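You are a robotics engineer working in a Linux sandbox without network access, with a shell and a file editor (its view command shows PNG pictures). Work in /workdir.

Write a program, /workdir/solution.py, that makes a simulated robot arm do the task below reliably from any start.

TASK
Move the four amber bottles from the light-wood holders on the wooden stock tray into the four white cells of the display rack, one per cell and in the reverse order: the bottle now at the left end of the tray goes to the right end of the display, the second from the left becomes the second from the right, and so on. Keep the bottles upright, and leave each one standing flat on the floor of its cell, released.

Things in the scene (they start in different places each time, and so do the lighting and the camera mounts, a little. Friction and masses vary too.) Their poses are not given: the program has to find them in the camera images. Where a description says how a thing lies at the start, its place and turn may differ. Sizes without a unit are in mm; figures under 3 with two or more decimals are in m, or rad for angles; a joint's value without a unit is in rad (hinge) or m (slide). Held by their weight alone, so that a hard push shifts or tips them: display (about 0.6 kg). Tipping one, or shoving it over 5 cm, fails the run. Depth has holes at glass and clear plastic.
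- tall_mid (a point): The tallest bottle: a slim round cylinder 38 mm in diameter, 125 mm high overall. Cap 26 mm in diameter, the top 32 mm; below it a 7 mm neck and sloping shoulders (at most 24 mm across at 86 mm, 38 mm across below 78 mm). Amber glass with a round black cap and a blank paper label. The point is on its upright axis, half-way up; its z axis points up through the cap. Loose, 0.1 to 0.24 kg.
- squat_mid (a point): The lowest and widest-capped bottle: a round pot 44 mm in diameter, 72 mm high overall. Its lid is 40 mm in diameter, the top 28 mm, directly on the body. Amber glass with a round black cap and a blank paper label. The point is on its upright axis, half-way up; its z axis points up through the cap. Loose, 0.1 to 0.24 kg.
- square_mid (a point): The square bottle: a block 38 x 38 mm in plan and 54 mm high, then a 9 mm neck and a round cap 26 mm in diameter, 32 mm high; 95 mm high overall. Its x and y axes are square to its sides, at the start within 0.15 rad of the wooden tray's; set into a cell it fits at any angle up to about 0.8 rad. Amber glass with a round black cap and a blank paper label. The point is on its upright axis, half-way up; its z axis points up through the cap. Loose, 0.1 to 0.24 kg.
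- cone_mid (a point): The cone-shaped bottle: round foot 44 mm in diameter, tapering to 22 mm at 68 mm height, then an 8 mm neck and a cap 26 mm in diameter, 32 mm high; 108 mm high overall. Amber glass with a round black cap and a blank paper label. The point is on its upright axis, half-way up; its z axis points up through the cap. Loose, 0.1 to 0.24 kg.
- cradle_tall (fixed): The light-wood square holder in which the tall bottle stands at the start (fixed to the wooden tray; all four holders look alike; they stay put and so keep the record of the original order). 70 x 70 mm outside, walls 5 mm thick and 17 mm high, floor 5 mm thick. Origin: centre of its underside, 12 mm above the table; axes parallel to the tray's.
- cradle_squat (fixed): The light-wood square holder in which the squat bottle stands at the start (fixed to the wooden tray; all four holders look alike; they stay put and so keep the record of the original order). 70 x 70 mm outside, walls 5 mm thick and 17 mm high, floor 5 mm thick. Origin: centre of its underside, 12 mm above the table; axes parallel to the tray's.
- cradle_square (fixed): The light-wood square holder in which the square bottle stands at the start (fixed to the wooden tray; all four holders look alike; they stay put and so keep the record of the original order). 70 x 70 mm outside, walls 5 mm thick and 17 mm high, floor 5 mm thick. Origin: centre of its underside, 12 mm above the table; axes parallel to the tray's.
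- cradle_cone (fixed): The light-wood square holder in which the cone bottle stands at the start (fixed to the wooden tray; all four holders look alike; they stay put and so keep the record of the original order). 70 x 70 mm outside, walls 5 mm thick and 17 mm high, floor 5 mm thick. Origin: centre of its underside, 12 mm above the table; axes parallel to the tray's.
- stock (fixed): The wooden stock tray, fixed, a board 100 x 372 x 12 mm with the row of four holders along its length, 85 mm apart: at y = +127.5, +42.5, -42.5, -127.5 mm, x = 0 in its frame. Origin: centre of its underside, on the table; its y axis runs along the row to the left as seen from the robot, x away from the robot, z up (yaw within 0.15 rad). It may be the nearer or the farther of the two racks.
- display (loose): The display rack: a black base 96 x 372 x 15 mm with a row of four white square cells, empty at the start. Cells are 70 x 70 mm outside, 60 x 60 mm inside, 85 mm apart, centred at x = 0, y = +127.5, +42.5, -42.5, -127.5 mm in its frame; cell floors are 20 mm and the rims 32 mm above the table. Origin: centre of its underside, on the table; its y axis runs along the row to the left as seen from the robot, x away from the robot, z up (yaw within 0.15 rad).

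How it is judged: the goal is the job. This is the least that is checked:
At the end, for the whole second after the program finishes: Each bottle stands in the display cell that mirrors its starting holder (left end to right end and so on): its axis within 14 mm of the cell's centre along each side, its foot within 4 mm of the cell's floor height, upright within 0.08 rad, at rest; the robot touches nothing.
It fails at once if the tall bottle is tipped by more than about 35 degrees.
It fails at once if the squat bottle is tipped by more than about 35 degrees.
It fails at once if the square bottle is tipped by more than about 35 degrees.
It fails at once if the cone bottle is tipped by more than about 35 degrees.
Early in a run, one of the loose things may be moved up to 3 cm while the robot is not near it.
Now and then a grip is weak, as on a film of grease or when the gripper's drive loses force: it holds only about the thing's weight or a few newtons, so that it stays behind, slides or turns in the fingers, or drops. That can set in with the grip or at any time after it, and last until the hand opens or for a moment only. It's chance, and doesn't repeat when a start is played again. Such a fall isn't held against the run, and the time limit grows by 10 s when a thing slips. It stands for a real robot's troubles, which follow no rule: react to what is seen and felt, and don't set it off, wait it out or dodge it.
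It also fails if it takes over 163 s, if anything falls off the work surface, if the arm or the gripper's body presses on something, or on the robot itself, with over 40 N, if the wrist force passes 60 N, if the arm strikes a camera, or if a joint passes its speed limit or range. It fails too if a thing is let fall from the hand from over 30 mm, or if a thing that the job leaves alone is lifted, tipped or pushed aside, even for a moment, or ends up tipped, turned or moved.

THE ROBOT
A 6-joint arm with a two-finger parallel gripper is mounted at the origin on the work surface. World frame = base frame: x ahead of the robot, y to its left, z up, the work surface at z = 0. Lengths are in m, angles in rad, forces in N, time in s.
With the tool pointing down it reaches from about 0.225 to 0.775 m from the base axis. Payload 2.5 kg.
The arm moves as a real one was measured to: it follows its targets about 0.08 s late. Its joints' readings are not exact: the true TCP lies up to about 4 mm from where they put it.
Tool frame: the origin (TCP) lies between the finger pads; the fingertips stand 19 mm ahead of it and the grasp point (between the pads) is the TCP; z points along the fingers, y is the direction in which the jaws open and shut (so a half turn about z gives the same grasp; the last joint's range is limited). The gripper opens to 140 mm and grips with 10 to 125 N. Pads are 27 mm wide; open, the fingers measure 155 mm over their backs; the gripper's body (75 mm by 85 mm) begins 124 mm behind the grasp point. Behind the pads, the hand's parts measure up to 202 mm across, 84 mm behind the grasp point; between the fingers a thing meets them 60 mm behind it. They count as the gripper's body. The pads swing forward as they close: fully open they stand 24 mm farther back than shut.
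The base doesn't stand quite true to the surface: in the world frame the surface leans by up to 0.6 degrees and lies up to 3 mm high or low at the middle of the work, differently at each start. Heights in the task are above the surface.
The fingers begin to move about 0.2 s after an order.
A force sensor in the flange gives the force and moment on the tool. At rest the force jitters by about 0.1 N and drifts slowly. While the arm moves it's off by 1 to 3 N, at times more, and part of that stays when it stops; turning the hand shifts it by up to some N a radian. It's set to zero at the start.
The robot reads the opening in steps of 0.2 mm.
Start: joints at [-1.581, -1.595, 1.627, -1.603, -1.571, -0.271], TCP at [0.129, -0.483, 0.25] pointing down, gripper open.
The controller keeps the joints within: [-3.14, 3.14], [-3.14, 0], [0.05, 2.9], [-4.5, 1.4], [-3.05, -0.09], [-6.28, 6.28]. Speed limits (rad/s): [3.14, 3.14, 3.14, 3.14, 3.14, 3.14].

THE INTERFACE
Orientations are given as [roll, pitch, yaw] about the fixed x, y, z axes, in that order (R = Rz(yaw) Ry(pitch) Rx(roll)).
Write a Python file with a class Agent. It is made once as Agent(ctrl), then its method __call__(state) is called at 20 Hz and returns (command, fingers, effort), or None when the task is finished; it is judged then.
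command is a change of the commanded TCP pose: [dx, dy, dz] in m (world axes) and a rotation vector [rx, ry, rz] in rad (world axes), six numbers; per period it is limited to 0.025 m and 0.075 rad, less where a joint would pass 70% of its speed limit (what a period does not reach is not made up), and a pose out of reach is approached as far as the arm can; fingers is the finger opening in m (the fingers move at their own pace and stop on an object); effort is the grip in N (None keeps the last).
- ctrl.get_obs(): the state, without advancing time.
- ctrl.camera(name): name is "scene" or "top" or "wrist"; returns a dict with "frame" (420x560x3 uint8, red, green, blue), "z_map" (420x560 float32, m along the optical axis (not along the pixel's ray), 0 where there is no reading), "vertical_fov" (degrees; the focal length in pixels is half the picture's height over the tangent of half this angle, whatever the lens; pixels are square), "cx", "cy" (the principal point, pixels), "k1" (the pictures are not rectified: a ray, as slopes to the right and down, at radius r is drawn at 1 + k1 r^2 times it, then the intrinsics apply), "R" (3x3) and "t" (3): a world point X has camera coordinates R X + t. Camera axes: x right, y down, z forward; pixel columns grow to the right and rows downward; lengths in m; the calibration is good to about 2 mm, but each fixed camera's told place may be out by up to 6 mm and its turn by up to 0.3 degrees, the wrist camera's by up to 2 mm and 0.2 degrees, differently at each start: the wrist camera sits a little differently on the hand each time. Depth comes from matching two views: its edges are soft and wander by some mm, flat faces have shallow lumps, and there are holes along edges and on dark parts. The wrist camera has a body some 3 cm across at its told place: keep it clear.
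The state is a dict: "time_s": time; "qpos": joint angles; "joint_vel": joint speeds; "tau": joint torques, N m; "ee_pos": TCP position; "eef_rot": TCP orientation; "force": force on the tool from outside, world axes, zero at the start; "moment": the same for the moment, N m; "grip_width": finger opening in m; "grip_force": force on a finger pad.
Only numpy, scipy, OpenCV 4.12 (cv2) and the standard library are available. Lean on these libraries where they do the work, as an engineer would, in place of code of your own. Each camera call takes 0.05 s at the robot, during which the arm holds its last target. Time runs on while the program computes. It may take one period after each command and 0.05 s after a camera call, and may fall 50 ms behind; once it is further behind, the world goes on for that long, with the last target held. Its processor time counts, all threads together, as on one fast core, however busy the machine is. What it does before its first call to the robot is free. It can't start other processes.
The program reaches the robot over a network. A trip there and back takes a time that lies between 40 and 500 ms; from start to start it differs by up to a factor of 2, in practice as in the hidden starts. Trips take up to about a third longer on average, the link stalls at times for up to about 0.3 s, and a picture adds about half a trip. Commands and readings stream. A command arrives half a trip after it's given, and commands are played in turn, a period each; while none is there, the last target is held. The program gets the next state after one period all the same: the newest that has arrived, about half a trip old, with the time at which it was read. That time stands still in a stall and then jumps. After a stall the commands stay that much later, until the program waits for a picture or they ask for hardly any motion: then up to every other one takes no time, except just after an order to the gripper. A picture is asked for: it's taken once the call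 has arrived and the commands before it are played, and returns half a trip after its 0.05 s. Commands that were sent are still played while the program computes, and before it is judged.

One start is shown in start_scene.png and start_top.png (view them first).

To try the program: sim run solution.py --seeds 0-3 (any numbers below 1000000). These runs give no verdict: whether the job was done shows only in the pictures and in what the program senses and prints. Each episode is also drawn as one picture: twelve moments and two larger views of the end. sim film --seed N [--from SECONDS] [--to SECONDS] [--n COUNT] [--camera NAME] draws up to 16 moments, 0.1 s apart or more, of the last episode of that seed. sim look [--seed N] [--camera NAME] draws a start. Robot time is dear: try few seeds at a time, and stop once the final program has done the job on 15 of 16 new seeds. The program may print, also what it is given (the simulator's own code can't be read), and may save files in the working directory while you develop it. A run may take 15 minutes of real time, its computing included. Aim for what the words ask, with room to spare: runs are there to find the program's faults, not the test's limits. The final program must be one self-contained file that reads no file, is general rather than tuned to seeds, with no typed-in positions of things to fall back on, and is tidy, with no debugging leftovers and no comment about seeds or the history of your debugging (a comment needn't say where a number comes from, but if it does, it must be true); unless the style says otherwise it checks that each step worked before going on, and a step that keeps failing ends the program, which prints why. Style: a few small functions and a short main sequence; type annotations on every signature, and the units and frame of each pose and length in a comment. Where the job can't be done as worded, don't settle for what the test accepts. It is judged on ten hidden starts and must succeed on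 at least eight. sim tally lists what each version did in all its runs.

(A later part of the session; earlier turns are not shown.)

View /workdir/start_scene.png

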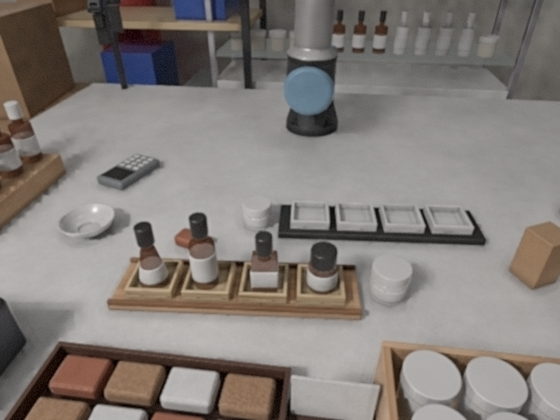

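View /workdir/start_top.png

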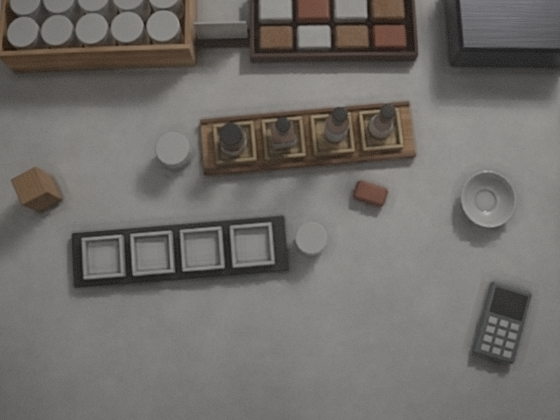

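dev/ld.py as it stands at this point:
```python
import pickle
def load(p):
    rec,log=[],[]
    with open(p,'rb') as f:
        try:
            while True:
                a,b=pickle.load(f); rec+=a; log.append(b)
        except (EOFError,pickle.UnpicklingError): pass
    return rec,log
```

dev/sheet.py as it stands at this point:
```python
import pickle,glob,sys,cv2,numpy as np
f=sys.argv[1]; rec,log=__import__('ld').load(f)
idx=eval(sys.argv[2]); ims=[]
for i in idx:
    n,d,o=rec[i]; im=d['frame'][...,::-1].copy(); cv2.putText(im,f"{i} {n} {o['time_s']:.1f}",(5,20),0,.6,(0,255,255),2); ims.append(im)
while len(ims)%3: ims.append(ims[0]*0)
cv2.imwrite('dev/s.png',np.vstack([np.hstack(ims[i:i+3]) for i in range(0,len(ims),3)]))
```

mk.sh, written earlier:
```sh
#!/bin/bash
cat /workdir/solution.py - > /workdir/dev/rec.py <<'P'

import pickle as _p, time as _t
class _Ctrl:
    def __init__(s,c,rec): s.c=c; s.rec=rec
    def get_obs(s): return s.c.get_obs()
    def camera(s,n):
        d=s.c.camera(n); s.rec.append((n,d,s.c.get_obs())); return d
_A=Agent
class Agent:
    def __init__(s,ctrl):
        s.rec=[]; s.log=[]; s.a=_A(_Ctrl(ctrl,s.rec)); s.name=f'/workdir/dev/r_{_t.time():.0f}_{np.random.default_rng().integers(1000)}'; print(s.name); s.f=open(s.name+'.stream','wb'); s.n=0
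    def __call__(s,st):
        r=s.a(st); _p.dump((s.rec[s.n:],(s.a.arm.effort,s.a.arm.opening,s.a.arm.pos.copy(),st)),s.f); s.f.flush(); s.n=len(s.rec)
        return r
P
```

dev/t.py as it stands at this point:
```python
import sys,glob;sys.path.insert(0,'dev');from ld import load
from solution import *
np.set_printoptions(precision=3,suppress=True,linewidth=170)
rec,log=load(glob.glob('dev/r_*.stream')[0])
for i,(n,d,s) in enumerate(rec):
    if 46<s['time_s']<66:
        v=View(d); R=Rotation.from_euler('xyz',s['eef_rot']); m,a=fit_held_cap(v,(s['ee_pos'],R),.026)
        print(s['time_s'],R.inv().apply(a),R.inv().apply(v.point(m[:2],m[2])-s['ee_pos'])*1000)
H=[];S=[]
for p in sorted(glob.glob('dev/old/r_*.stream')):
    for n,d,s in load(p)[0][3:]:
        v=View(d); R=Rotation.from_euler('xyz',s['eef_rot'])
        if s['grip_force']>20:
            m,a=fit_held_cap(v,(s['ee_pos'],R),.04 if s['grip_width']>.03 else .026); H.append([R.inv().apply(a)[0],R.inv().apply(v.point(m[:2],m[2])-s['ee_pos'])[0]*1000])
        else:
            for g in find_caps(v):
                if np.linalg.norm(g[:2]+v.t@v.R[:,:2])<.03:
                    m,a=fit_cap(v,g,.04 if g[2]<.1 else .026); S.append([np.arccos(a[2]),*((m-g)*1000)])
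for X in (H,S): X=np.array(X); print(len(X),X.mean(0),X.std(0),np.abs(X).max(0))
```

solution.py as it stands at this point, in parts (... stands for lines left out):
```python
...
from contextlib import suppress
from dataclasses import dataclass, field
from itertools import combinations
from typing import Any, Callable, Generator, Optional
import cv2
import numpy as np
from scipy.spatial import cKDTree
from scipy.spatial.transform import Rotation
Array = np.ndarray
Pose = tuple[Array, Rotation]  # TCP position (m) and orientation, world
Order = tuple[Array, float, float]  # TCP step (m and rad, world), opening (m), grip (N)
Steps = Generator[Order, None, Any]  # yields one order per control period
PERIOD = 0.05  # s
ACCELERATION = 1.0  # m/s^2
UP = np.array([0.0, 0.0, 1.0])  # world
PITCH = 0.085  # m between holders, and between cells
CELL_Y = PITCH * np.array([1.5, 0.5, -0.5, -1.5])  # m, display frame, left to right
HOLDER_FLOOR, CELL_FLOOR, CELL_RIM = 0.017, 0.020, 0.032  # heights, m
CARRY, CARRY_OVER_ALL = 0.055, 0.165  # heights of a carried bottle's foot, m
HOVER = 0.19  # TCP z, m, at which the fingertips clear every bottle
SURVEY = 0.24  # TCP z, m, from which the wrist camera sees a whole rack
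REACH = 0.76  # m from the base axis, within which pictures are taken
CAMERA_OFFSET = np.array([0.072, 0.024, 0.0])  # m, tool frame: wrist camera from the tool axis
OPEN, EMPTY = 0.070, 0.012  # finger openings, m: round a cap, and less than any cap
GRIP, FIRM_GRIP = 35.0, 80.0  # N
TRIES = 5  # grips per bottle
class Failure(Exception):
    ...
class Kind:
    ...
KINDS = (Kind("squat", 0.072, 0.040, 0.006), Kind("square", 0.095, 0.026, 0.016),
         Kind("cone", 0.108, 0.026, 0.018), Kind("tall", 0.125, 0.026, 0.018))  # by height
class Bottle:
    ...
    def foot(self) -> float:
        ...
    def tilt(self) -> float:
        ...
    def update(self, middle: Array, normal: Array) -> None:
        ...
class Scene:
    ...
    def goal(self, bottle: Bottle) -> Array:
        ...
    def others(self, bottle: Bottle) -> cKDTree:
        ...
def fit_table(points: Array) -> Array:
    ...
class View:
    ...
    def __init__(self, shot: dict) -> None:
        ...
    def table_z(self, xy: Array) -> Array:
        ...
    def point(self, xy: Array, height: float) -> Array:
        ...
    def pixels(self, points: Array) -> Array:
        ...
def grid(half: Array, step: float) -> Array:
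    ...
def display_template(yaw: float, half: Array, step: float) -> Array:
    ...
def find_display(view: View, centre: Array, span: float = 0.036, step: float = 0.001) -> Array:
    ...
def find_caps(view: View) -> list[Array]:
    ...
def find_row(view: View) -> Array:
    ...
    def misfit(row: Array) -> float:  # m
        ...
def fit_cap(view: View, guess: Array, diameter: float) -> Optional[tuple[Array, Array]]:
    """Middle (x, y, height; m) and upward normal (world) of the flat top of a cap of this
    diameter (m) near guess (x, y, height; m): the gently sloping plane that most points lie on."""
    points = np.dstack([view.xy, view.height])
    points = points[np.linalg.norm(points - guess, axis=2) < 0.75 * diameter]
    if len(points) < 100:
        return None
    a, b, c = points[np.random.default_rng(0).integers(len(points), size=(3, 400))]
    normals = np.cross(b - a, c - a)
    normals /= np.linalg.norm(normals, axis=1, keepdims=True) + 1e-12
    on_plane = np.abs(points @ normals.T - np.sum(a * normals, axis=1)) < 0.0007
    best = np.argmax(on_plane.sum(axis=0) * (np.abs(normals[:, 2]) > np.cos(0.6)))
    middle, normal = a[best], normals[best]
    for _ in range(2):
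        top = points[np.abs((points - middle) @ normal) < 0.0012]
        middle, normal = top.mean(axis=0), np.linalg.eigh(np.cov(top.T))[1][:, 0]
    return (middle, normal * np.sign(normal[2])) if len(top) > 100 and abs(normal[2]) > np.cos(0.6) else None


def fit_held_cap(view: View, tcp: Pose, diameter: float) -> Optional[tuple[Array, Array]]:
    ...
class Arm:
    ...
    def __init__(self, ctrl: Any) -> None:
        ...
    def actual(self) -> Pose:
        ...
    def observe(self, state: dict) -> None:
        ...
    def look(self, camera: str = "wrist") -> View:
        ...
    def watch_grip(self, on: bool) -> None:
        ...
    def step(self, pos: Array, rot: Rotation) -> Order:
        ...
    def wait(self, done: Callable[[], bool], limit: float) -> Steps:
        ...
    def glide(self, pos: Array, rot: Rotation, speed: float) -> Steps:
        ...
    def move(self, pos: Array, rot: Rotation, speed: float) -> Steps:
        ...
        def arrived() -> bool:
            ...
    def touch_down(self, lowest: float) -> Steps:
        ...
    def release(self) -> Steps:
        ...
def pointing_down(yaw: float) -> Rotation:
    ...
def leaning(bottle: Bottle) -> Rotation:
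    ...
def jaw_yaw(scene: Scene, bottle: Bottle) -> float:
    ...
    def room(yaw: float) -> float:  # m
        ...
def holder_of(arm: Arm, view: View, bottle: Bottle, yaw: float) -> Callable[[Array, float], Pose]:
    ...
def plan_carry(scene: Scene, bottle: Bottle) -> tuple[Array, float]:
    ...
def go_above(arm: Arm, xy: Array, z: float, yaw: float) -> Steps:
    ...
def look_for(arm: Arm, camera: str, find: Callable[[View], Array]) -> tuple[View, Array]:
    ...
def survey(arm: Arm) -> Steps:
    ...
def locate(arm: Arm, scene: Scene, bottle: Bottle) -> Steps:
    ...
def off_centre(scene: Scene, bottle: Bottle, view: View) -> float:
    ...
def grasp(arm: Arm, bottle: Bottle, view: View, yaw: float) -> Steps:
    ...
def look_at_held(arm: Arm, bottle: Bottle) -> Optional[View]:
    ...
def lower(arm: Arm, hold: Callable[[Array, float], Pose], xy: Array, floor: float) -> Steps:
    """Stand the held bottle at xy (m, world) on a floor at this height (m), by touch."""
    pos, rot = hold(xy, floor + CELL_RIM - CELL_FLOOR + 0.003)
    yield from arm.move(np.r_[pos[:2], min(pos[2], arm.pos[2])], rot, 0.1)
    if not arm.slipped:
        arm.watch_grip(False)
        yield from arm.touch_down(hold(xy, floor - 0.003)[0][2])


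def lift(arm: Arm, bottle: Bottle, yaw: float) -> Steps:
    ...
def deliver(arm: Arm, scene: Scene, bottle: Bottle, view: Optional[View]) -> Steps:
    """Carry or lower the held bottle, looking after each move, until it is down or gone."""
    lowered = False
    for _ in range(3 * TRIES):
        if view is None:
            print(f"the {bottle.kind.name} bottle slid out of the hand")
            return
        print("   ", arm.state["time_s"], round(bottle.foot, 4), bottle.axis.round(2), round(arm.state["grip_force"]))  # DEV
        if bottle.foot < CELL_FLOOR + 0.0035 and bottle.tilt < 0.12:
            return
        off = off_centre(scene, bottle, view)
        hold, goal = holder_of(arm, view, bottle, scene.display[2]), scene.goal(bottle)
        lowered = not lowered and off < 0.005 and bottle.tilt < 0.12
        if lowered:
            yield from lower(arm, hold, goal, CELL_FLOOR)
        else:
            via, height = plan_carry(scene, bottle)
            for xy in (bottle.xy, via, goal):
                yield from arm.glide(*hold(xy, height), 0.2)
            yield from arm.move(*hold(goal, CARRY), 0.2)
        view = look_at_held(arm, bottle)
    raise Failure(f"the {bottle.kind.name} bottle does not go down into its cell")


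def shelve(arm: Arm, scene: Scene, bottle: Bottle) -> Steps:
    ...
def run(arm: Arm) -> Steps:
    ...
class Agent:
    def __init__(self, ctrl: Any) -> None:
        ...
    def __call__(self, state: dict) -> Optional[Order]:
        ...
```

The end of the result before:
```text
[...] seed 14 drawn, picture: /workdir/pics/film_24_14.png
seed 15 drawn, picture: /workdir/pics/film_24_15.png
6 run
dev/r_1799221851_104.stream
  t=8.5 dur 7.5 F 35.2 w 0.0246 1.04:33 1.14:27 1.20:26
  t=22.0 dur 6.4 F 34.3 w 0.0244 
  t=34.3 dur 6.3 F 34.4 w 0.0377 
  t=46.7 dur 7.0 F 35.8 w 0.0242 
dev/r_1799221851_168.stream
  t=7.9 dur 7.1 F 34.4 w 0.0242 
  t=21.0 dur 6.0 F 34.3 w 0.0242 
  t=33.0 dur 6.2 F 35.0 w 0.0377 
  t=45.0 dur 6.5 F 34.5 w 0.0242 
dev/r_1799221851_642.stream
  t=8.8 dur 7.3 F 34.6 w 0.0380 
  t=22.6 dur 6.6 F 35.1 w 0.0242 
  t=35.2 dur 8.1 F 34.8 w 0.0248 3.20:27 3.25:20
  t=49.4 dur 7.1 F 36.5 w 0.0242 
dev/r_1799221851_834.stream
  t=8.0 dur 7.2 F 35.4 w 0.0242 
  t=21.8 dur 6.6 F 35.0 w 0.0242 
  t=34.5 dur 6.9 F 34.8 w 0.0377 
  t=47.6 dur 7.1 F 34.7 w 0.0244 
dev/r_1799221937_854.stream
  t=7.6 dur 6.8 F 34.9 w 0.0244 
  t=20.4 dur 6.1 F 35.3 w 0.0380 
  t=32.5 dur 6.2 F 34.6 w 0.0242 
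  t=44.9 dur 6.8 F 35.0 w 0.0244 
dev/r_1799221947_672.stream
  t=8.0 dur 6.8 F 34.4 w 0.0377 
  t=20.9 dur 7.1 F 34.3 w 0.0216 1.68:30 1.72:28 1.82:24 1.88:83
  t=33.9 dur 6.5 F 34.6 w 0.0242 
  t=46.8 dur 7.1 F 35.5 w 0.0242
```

```bash
cd /workdir; python3 -c "
import sys;sys.path.insert(0,'dev');from ld import load;import glob,cv2,numpy as np
np.set_printoptions(precision=4,suppress=True,linewidth=170)
rec,log=load('dev/old/r_1799221723_742.stream')
for e,op,c,s in log:
    if 12.6<s['time_s']<14.6: print(s['time_s'],e,op,s['ee_pos'],s['force'].round(1),s['grip_width'],round(s['grip_force'],1))
im=[cv2.imread(f'pics/film_24_{k}.png') for k in range(10,16)]
o=[np.vstack([cv2.resize(i[:225,:300],(600,450)),cv2.resize(i[450:675,900:],(600,450))])[np.r_[120:350,570:800]] for i in im]
cv2.imwrite('dev/s.png',np.vstack([np.hstack(o[:3]),np.hstack(o[3:])]))
"
```

View /workdir/dev/s.png

```text
12.65 35.0 0.0 [ 0.559  -0.0943  0.1215] [ 1.4 -0.2  0.1] 0.051750000000000004 0.0
12.6917 35.0 0.0 [ 0.559  -0.0943  0.1215] [ 1.3 -0.1  0.1] 0.0414 0.0
12.75 35.0 0.0 [ 0.559  -0.0943  0.1215] [ 1.9 -0.1  0.9] 0.02691 0.1
12.8 35.0 0.0 [ 0.5591 -0.0943  0.1217] [ 1.2 -0.1  2.3] 0.02415 35.1
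12.8333 35.0 0.0 [ 0.5591 -0.0943  0.1217] [1.2 0.  2.2] 0.02415 35.1
12.8917 35.0 0.0 [ 0.5591 -0.0943  0.1217] [1.2 0.1 2.2] 0.02415 35.1
12.95 35.0 0.0 [ 0.5591 -0.0943  0.1217] [1.  0.2 2.1] 0.02415 35.1
13.0 35.0 0.0 [ 0.5591 -0.0943  0.1217] [ 1.5 -0.   1.5] 0.02415 35.0
13.05 80.0 0.0 [ 0.559  -0.0943  0.1216] [ 1.3  0.2 -0.5] 0.0253 10.4
13.1 80.0 0.0 [ 0.5588 -0.0942  0.1226] [ 1.   0.4 -2.1] 0.0253 6.0
13.15 80.0 0.0 [ 0.5587 -0.0942  0.1257] [ 0.9  0.1 -2.3] 0.02553 5.5
13.2 80.0 0.0 [ 0.5588 -0.0942  0.1306] [ 1.7  0.7 -2.3] 0.0253 5.0
13.25 80.0 0.0 [ 0.559  -0.0943  0.136 ] [ 1.2  0.3 -0.2] 0.0253 4.4
13.2917 80.0 0.0 [ 0.5591 -0.0943  0.1395] [1.1 0.1 0.3] 0.0253 4.0
13.3333 80.0 0.0 [ 0.5592 -0.0944  0.1415] [1.8 0.1 0.6] 0.0253 3.8
13.4 35.0 0.07 [ 0.5591 -0.0943  0.1423] [ 1.6 -0.2 -0.7] 0.0253 4.9
13.7417 35.0 0.07 [ 0.559  -0.0943  0.1423] [ 1.7 -0.6  0.1] 0.0253 5.4
13.7917 35.0 0.07 [ 0.5591 -0.0943  0.1423] [ 1.5 -0.8 -0.3] 0.0253 5.4
13.8333 35.0 0.07 [ 0.559  -0.0943  0.1423] [ 1.6 -0.5  0.1] 0.0253 5.4
13.8917 35.0 0.07 [ 0.5591 -0.0943  0.1423] [ 1.4 -0.6 -0.1] 0.0253 5.4
13.9417 35.0 0.07 [ 0.559  -0.0943  0.1423] [ 1.6 -0.5 -0.1] 0.0253 5.4
13.9917 35.0 0.07 [ 0.559  -0.0943  0.1423] [ 1.7 -0.4 -0. ] 0.0253 5.4
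14.0417 35.0 0.07 [ 0.559  -0.0943  0.1423] [ 1.4 -0.6 -0.7] 0.033120000000000004 0.0
14.0917 35.0 0.07 [ 0.559  -0.0943  0.1422] [ 1.4 -0.9 -0.6] 0.045540000000000004 0.0
14.1417 35.0 0.07 [ 0.559  -0.0943  0.1422] [ 1.3 -0.5 -0.5] 0.057960000000000005 0.0
14.1917 35.0 0.07 [ 0.559  -0.0943  0.1422] [ 1.3 -0.7 -0.6] 0.06877 0.0
14.2417 35.0 0.07 [ 0.559  -0.0943  0.1422] [ 1.4 -0.5 -0.5] 0.06992 0.0
14.2917 35.0 0.07 [ 0.559  -0.0943  0.1422] [ 1.4 -0.7 -0.8] 0.06992 0.0
14.3417 35.0 0.07 [ 0.559  -0.0943  0.1423] [ 1.6 -0.4 -1. ] 0.06992 0.0
14.3917 35.0 0.07 [ 0.5588 -0.0942  0.143 ] [ 1.7 -0.7 -1.8] 0.06992 0.0
14.4417 35.0 0.07 [ 0.5587 -0.0942  0.1457] [ 1.7 -0.3 -1.8] 0.06992 0.0
14.475 35.0 0.07 [ 0.5587 -0.0942  0.1489] [ 1.4 -0.6 -1.7] 0.06992 0.0
14.5333 35.0 0.07 [ 0.5587 -0.0942  0.1572] [ 0.7  0.3 -1.1] 0.06992 0.0
14.5833 35.0 0.07 [ 0.5589 -0.0942  0.1664] [ 1.9 -0.4 -0.2] 0.06992 0.0
```

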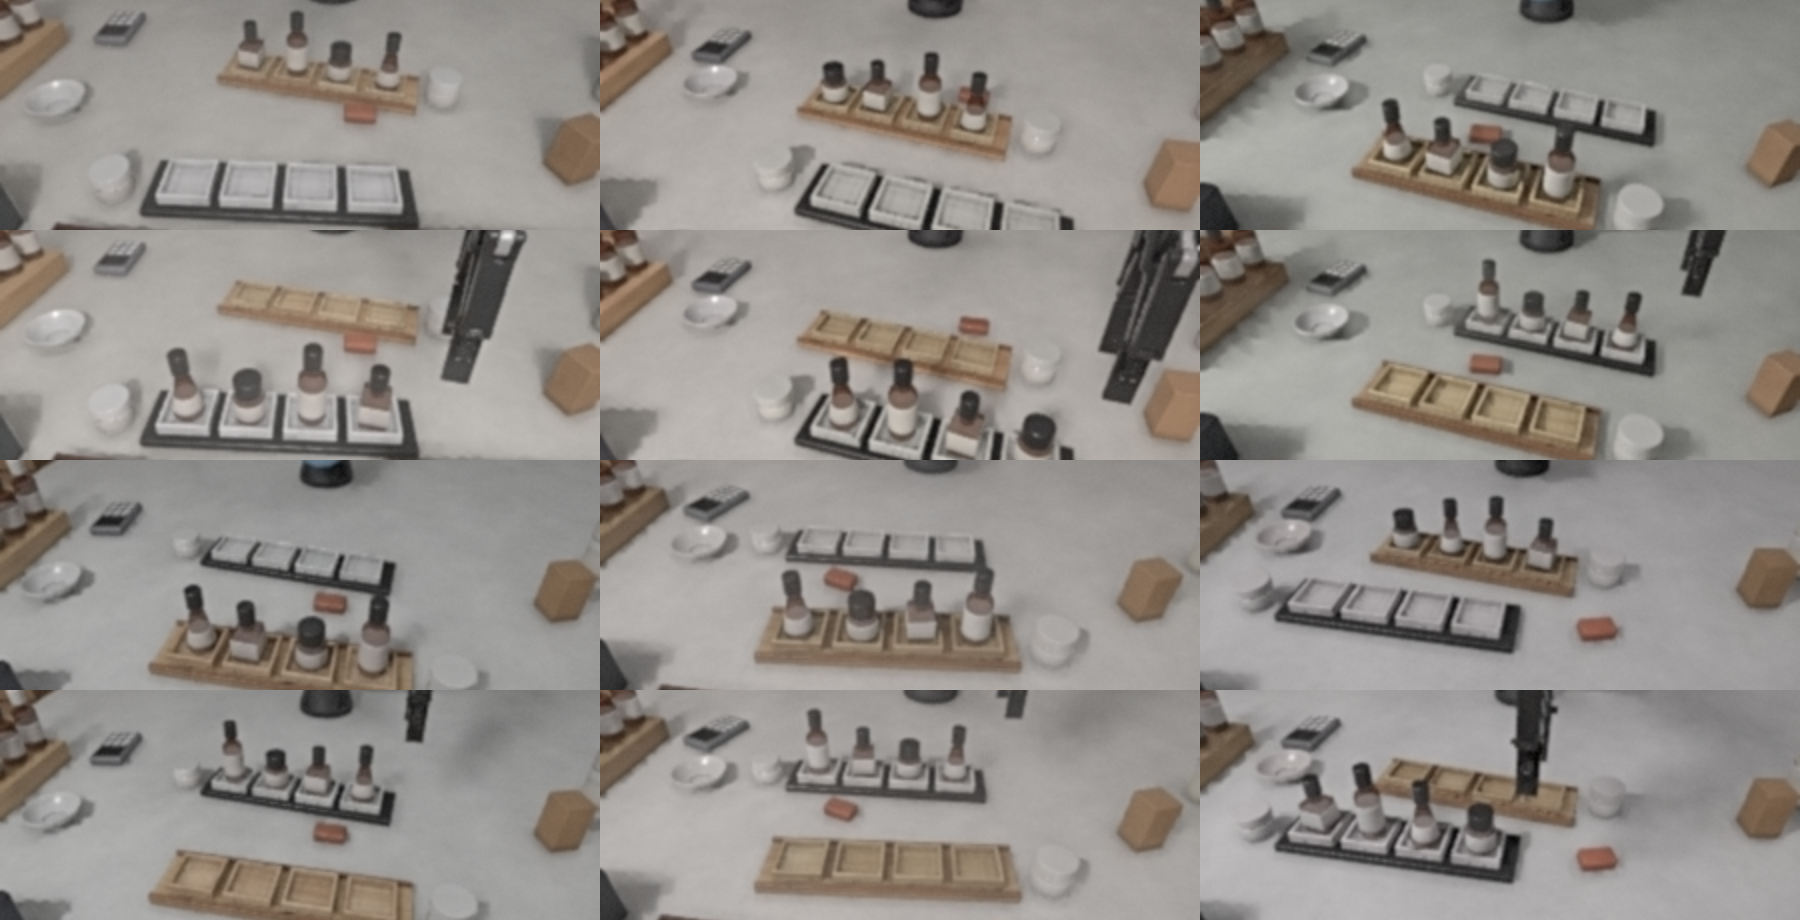

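```bash
cd /workdir; mv dev/r_*.stream dev/old/; python3 - <<'E'
s=open('solution.py').read()
def rep(a,b):
    global s
    assert s.count(a)==1,a
    s=s.replace(a,b)
rep('''    """Stand the held bottle at xy (m, world) on a floor at this height (m), by touch."""''','''    """Stand the held bottle at xy (m, world) on a floor at this height (m), by touch.
    Returns False if a slip broke this off."""''')
rep('''    if not arm.slipped:
        arm.watch_grip(False)
        yield from arm.touch_down(hold(xy, floor - 0.003)[0][2])
''','''    if arm.slipped:
        return False
    arm.watch_grip(False)
    yield from arm.touch_down(hold(xy, floor - 0.003)[0][2])
    return True
''')
rep("    lowered = False\n","    touched = False  # if it has touched but is not down, it is on a rim and must rise again\n")
rep('''        lowered = not lowered and off < 0.005 and bottle.tilt < 0.12
        if lowered:
            yield from lower(arm, hold, goal, CELL_FLOOR)
        else:
''','''        if off < 0.005 and bottle.tilt < 0.12 and not touched:
            touched = yield from lower(arm, hold, goal, CELL_FLOOR)
        else:
            touched = False
''')
open('solution.py','w').write(s)
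E
dev/mk.sh; cat dev/rec.py - > dev/lean.py <<'E'

_deliver,_survey,_seen=deliver,survey,set()
def survey(arm):
    sc=yield from _survey(arm); sc.display[:2]+=np.array([.015,-.026])*(1 if sc.display[0]>.55 else -1); return sc
def deliver(arm,scene,bottle,view):
    k=bottle.kind.name
    if k in('squat','square') and k not in _seen and bottle.cell>0:
        _seen.add(k); hold=holder_of(arm,view,bottle,scene.display[2]); via,h=plan_carry(scene,bottle)
        g=scene.goal(bottle)+(np.array([.004,.014]) if k=='squat' else np.array([-.0145,0]))
        for xy in (via,g): yield from arm.glide(*hold(xy,h),.2)
        yield from arm.move(*hold(g,.05),.2); view=look_at_held(arm,bottle)
        yield from lower(arm,holder_of(arm,view,bottle,scene.display[2]),g,CELL_FLOOR); print('STAGED on rim',k); return
    yield from _deliver(arm,scene,bottle,view)
E
sim run dev/lean.py --seeds 12-13
```

```text
seed 12: ran (29.39 s, 1.43 s of it while the program computed)
  peaks (forces smoothed over 0.04 s; joint_speed as a share of its limit): {'wrist_N': 15.47, 'joint_speed': 0.32}
  printed:
    /workdir/dev/r_1799222101_118
      pick 5.8083 [ 0.638 -0.167] 0.0171 [0. 0. 1.] 0.0
        8.475 0.0546 [0. 0. 1.] 34
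        11.5667 0.0543 [0. 0. 1.] 34
        12.6083 0.0552 [0. 0. 1.] 34
        15.6083 0.02 [0. 0. 1.] 34
    the cone bottle stands in its cell, 1.6 mm off centre
      pick 19.55 [ 0.646 -0.087] 0.0168 [0. 0. 1.] 0.0
    STAGED on rim square
    stopped: the square bottle is not seen standing; it may have fallen over
seed 13: ran (31.67 s, 2.35 s of it while the program computed)
  peaks (forces smoothed over 0.04 s; joint_speed as a share of its limit): {'wrist_N': 16.99, 'joint_speed': 0.35}
  printed:
    /workdir/dev/r_1799222101_193
      pick 5.9833 [ 0.679 -0.134] 0.0165 [0. 0. 1.] 0.0
        8.9417 0.0553 [0. 0. 1.] 35
        11.9917 0.0554 [0. 0. 1.] 35
        13.3083 0.055 [0. 0. 1.] 35
        16.6667 0.02 [0. 0. 1.] 35
    the cone bottle stands in its cell, 0.4 mm off centre
      pick 20.8583 [ 0.69  -0.058] 0.0165 [0. 0. 1.] 0.0
    STAGED on rim square
    stopped: the square bottle is not seen standing; it may have fallen over
seed 12 drawn, picture: /workdir/pics/film_26_12.png
seed 13 drawn, picture: /workdir/pics/film_26_13.png
2 run
```

```bash
cd /workdir; python3 -c "
import sys;sys.path.insert(0,'dev');from ld import load;import glob,cv2,numpy as np
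from solution import *
np.set_printoptions(precision=4,suppress=True,linewidth=170)
o=[]
for p in sorted(glob.glob('dev/r_*.stream')):
    rec,log=load(p); o.append(np.hstack([rec[i][1]['frame'][...,::-1] for i in (-4,-3,-1)])); v=View(rec[-1][1]); print(np.array(find_caps(v)))
cv2.imwrite('dev/s.png',np.vstack(o))
"
```

View /workdir/dev/s.png

```text
[[0.6518 0.0056 0.0888]
 [0.4543 0.1845 0.1279]]
[[0.6851 0.0317 0.0885]
 [0.4556 0.0996 0.1277]]
```

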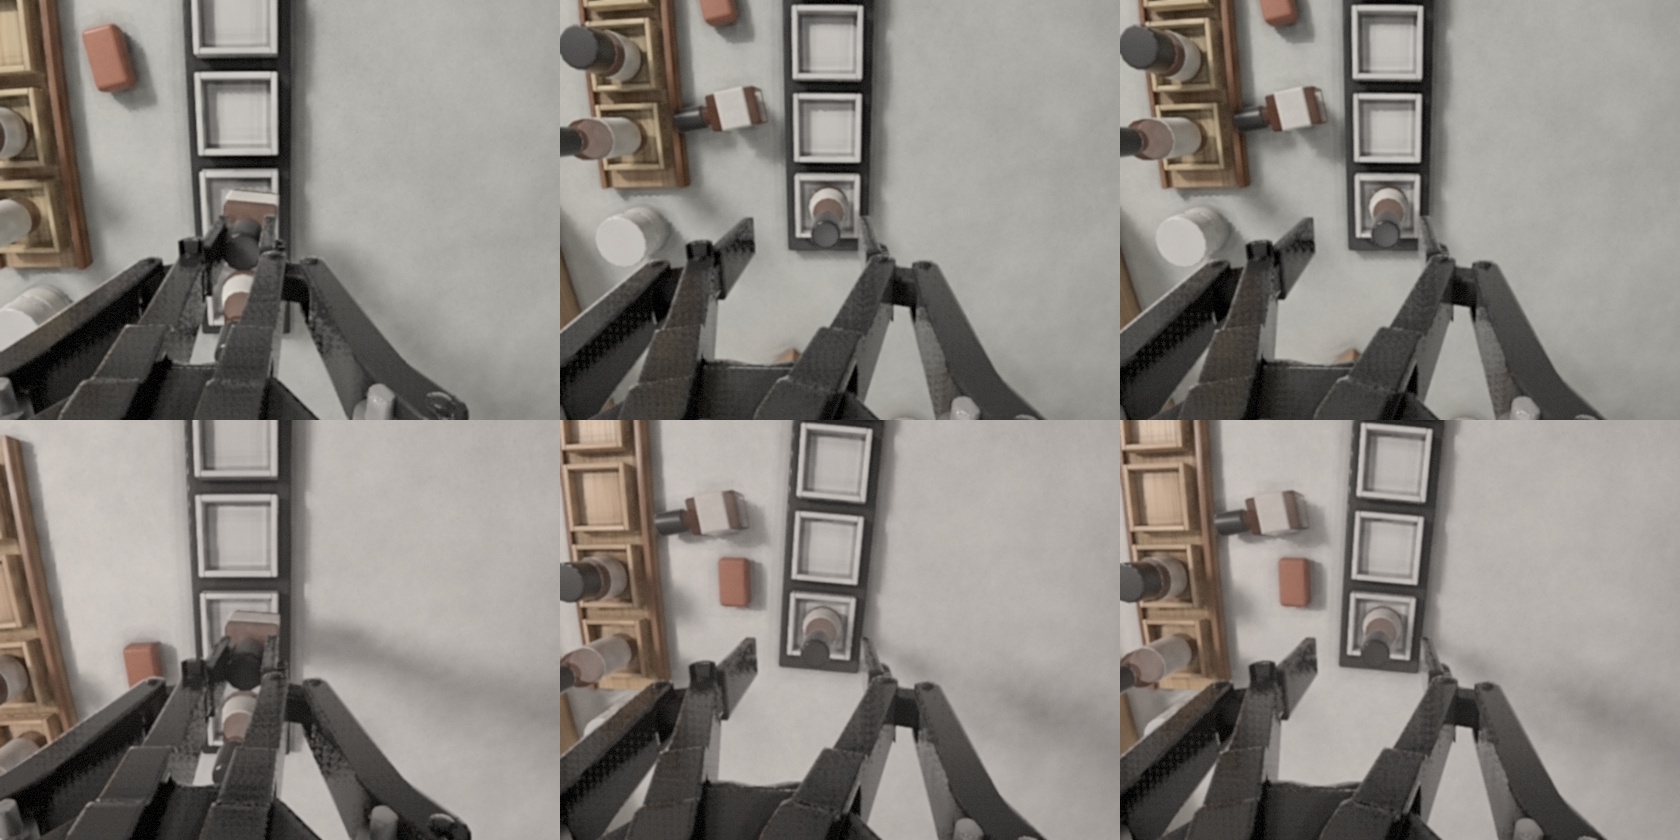

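```bash
cd /workdir; mv dev/r_*.stream dev/old/; sed -i "s/k in('squat','square')/k=='squat'/" dev/lean.py; sim run dev/lean.py --seeds 12
```

```text
seed 12: ran (84.98 s, 6.82 s of it while the program computed)
  peaks (forces smoothed over 0.04 s; joint_speed as a share of its limit): {'wrist_N': 15.72, 'joint_speed': 0.49}
  printed:
    /workdir/dev/r_1799222178_932
      pick 5.925 [ 0.637 -0.167] 0.017 [0. 0. 1.] 0.0
        8.5917 0.0548 [0. 0. 1.] 34
        11.7333 0.0542 [0. 0. 1.] 34
        12.775 0.0552 [0. 0. 1.] 34
        15.8583 0.0199 [0. 0. 1.] 34
    the cone bottle stands in its cell, 1.7 mm off centre
      pick 19.8833 [ 0.646 -0.087] 0.017 [0. 0. 1.] 0.0
        22.7083 0.0549 [0. 0. 1.] 34
        24.9417 0.0552 [0. 0. 1.] 34
        28.05 0.02 [0. 0. 1.] 34
    the square bottle stands in its cell, 1.4 mm off centre
      pick 31.8083 [0.655 0.004] 0.0169 [0. 0. 1.] 0.0
    STAGED on rim squat
      pick 40.8333 [ 0.433 -0.012] 0.0009 [0.1  0.14 0.99] 0.0
        44.0583 0.0539 [0.1  0.13 0.99] 33
        45.5083 0.0555 [0. 0. 1.] 33
        49.0167 0.017 [0. 0. 1.] 33
      pick 51.2417 [0.43  0.009] -0.003 [-0.22 -0.3   0.93] 0.0
        54.875 0.0533 [-0.22 -0.26  0.94] 31
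        56.4583 0.054 [0. 0. 1.] 31
        59.6167 0.0165 [0. 0. 1.] 31
      pick 61.6333 [0.433 0.007] -0.0028 [ 0.15 -0.37  0.92] 0.0
        65.2917 0.0521 [ 0.15 -0.33  0.93] 32
        66.95 0.0551 [0. 0. 1.] 32
        70.6 0.0171 [0. 0. 1.] 32
      pick 72.8167 [0.434 0.01 ] -0.0011 [ 0.14 -0.39  0.91] 0.0
        76.5167 0.0523 [ 0.14 -0.38  0.91] 33
        78.0667 0.055 [0. 0. 1.] 33
        81.375 0.0169 [0. 0. 1.] 33
    stopped: the squat bottle is not in its cell after 5 grips
seed 12 drawn, picture: /workdir/pics/film_27_12.png
1 run
```

```bash
cd /workdir; python3 dev/sheet.py dev/r_*.stream "range(-17,-5)"
```

View /workdir/dev/s.png

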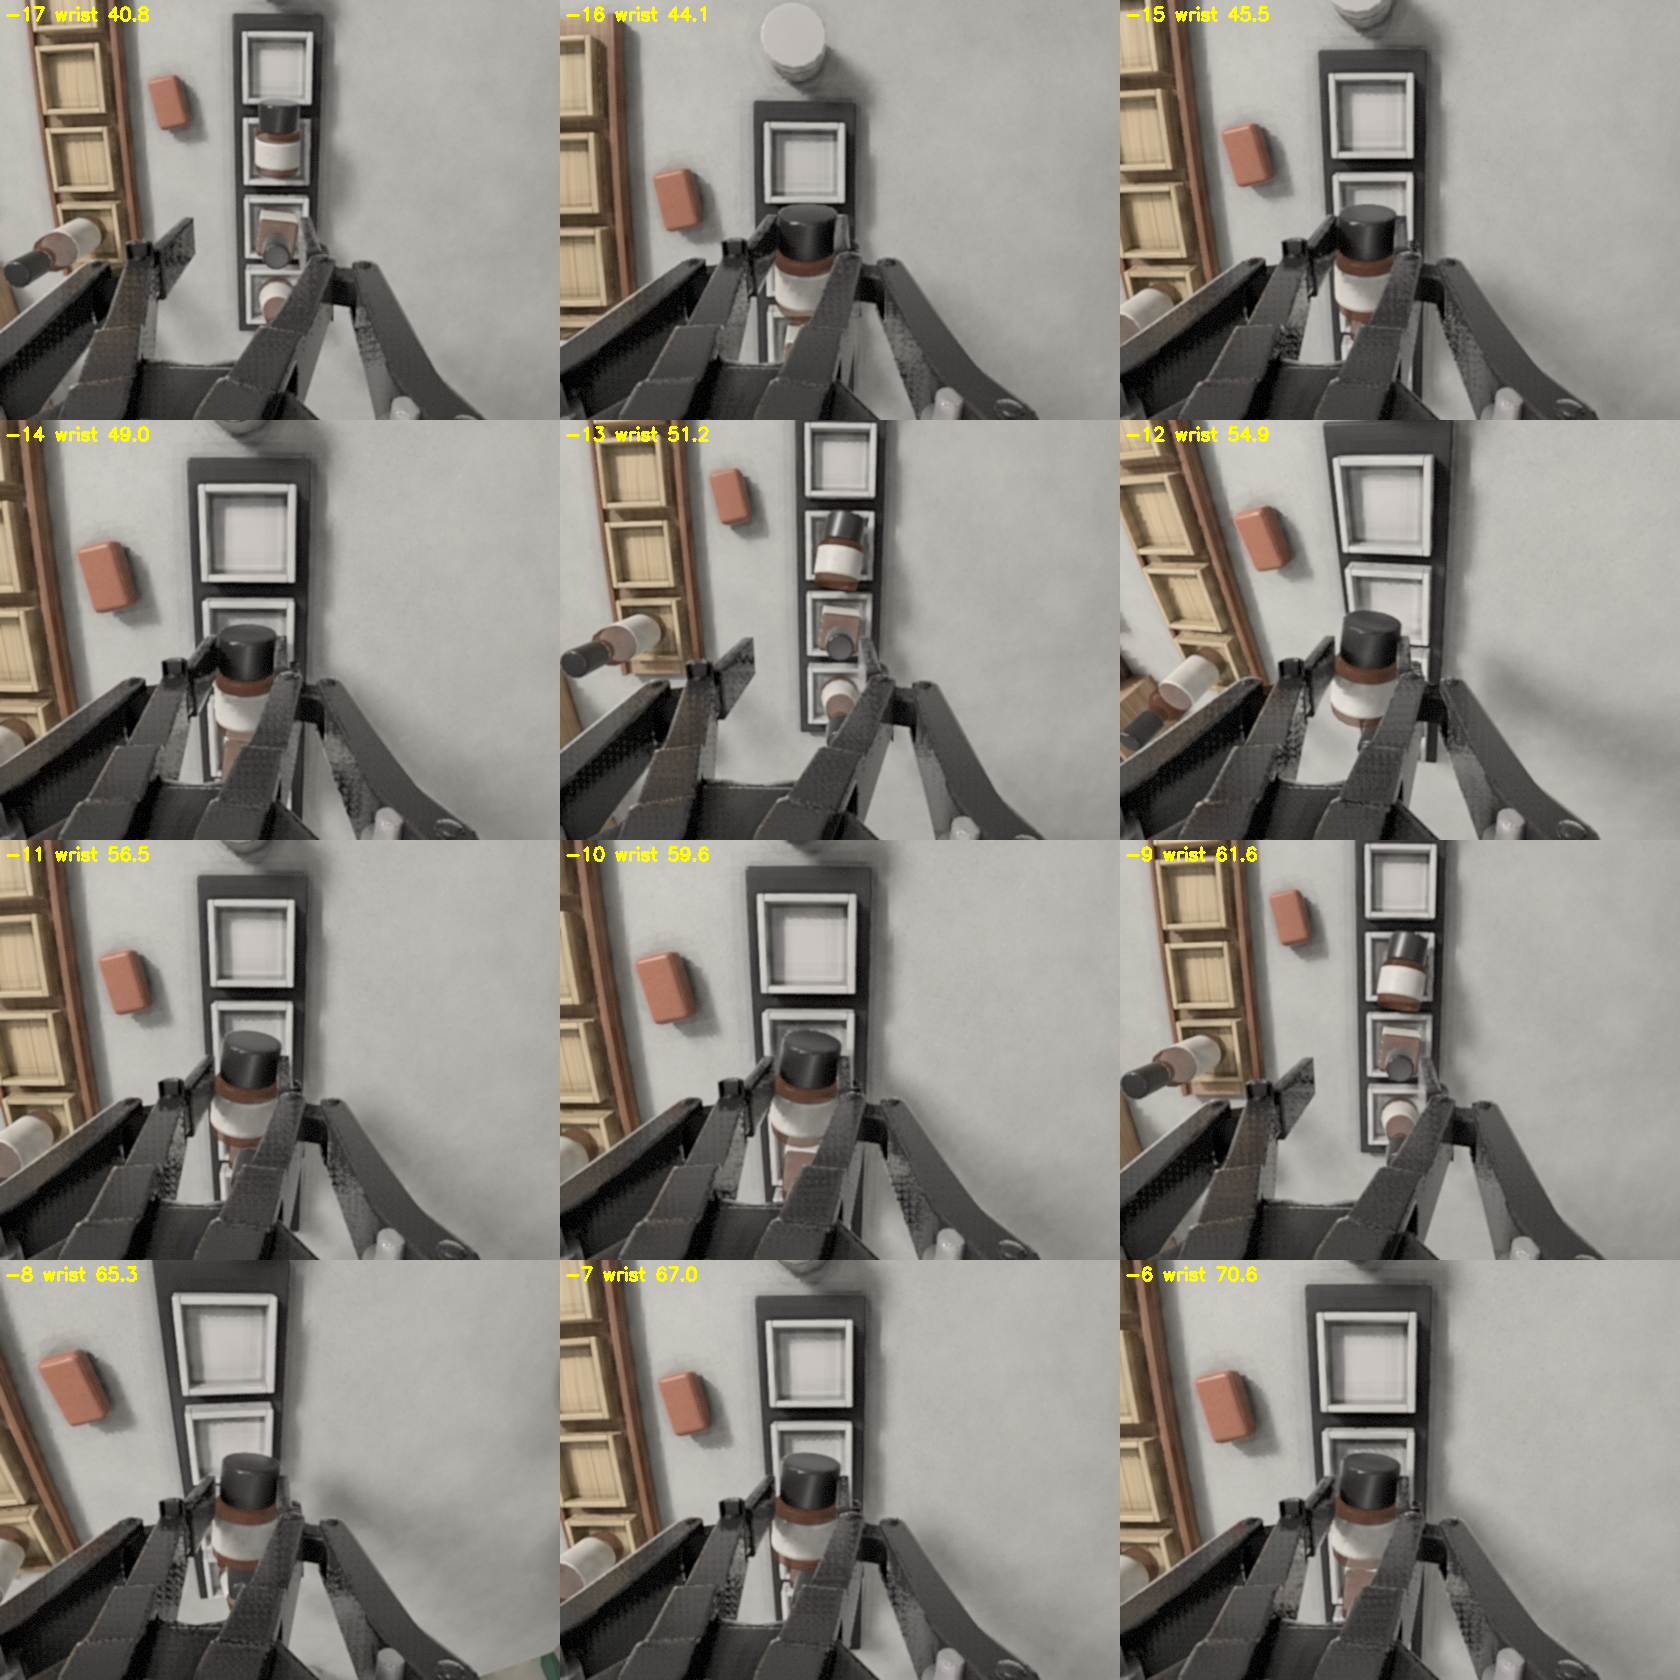

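```bash
cd /workdir; cat > dev/t.py <<'E'
import sys,glob;sys.path[:0]=['dev','.'];from ld import load
src=open('solution.py').read().replace("    return (middle, normal * np","    W.append(2*np.sqrt(np.linalg.eigvalsh(np.cov(top.T))[1])/diameter)\n    return (middle, normal * np")
W=[];exec(src)
def go(ps):
    W.clear()
    for p in ps:
        for n,d,s in load(p)[0][3:]:
            if s['grip_force']==0 and s['ee_pos'][2]>.185:
                v=View(d)
                for g in find_caps(v):
                    if np.linalg.norm(g[:2]+v.t@v.R[:,:2])<.04: fit_cap(v,g,.04 if g[2]<.1 else .026)
    print(len(W),np.sort(W)[:12].round(2))
go(glob.glob('dev/r_*.stream')); go(glob.glob('dev/old/r_*.stream'))
E
python3 dev/t.py
```

```text
10 [0.27 0.27 0.27 0.29 0.31 0.4  0.4  0.43 0.47 0.48]
193 [0.38 0.38 0.38 0.38 0.38 0.39 0.39 0.39 0.39 0.39 0.39 0.39]
```

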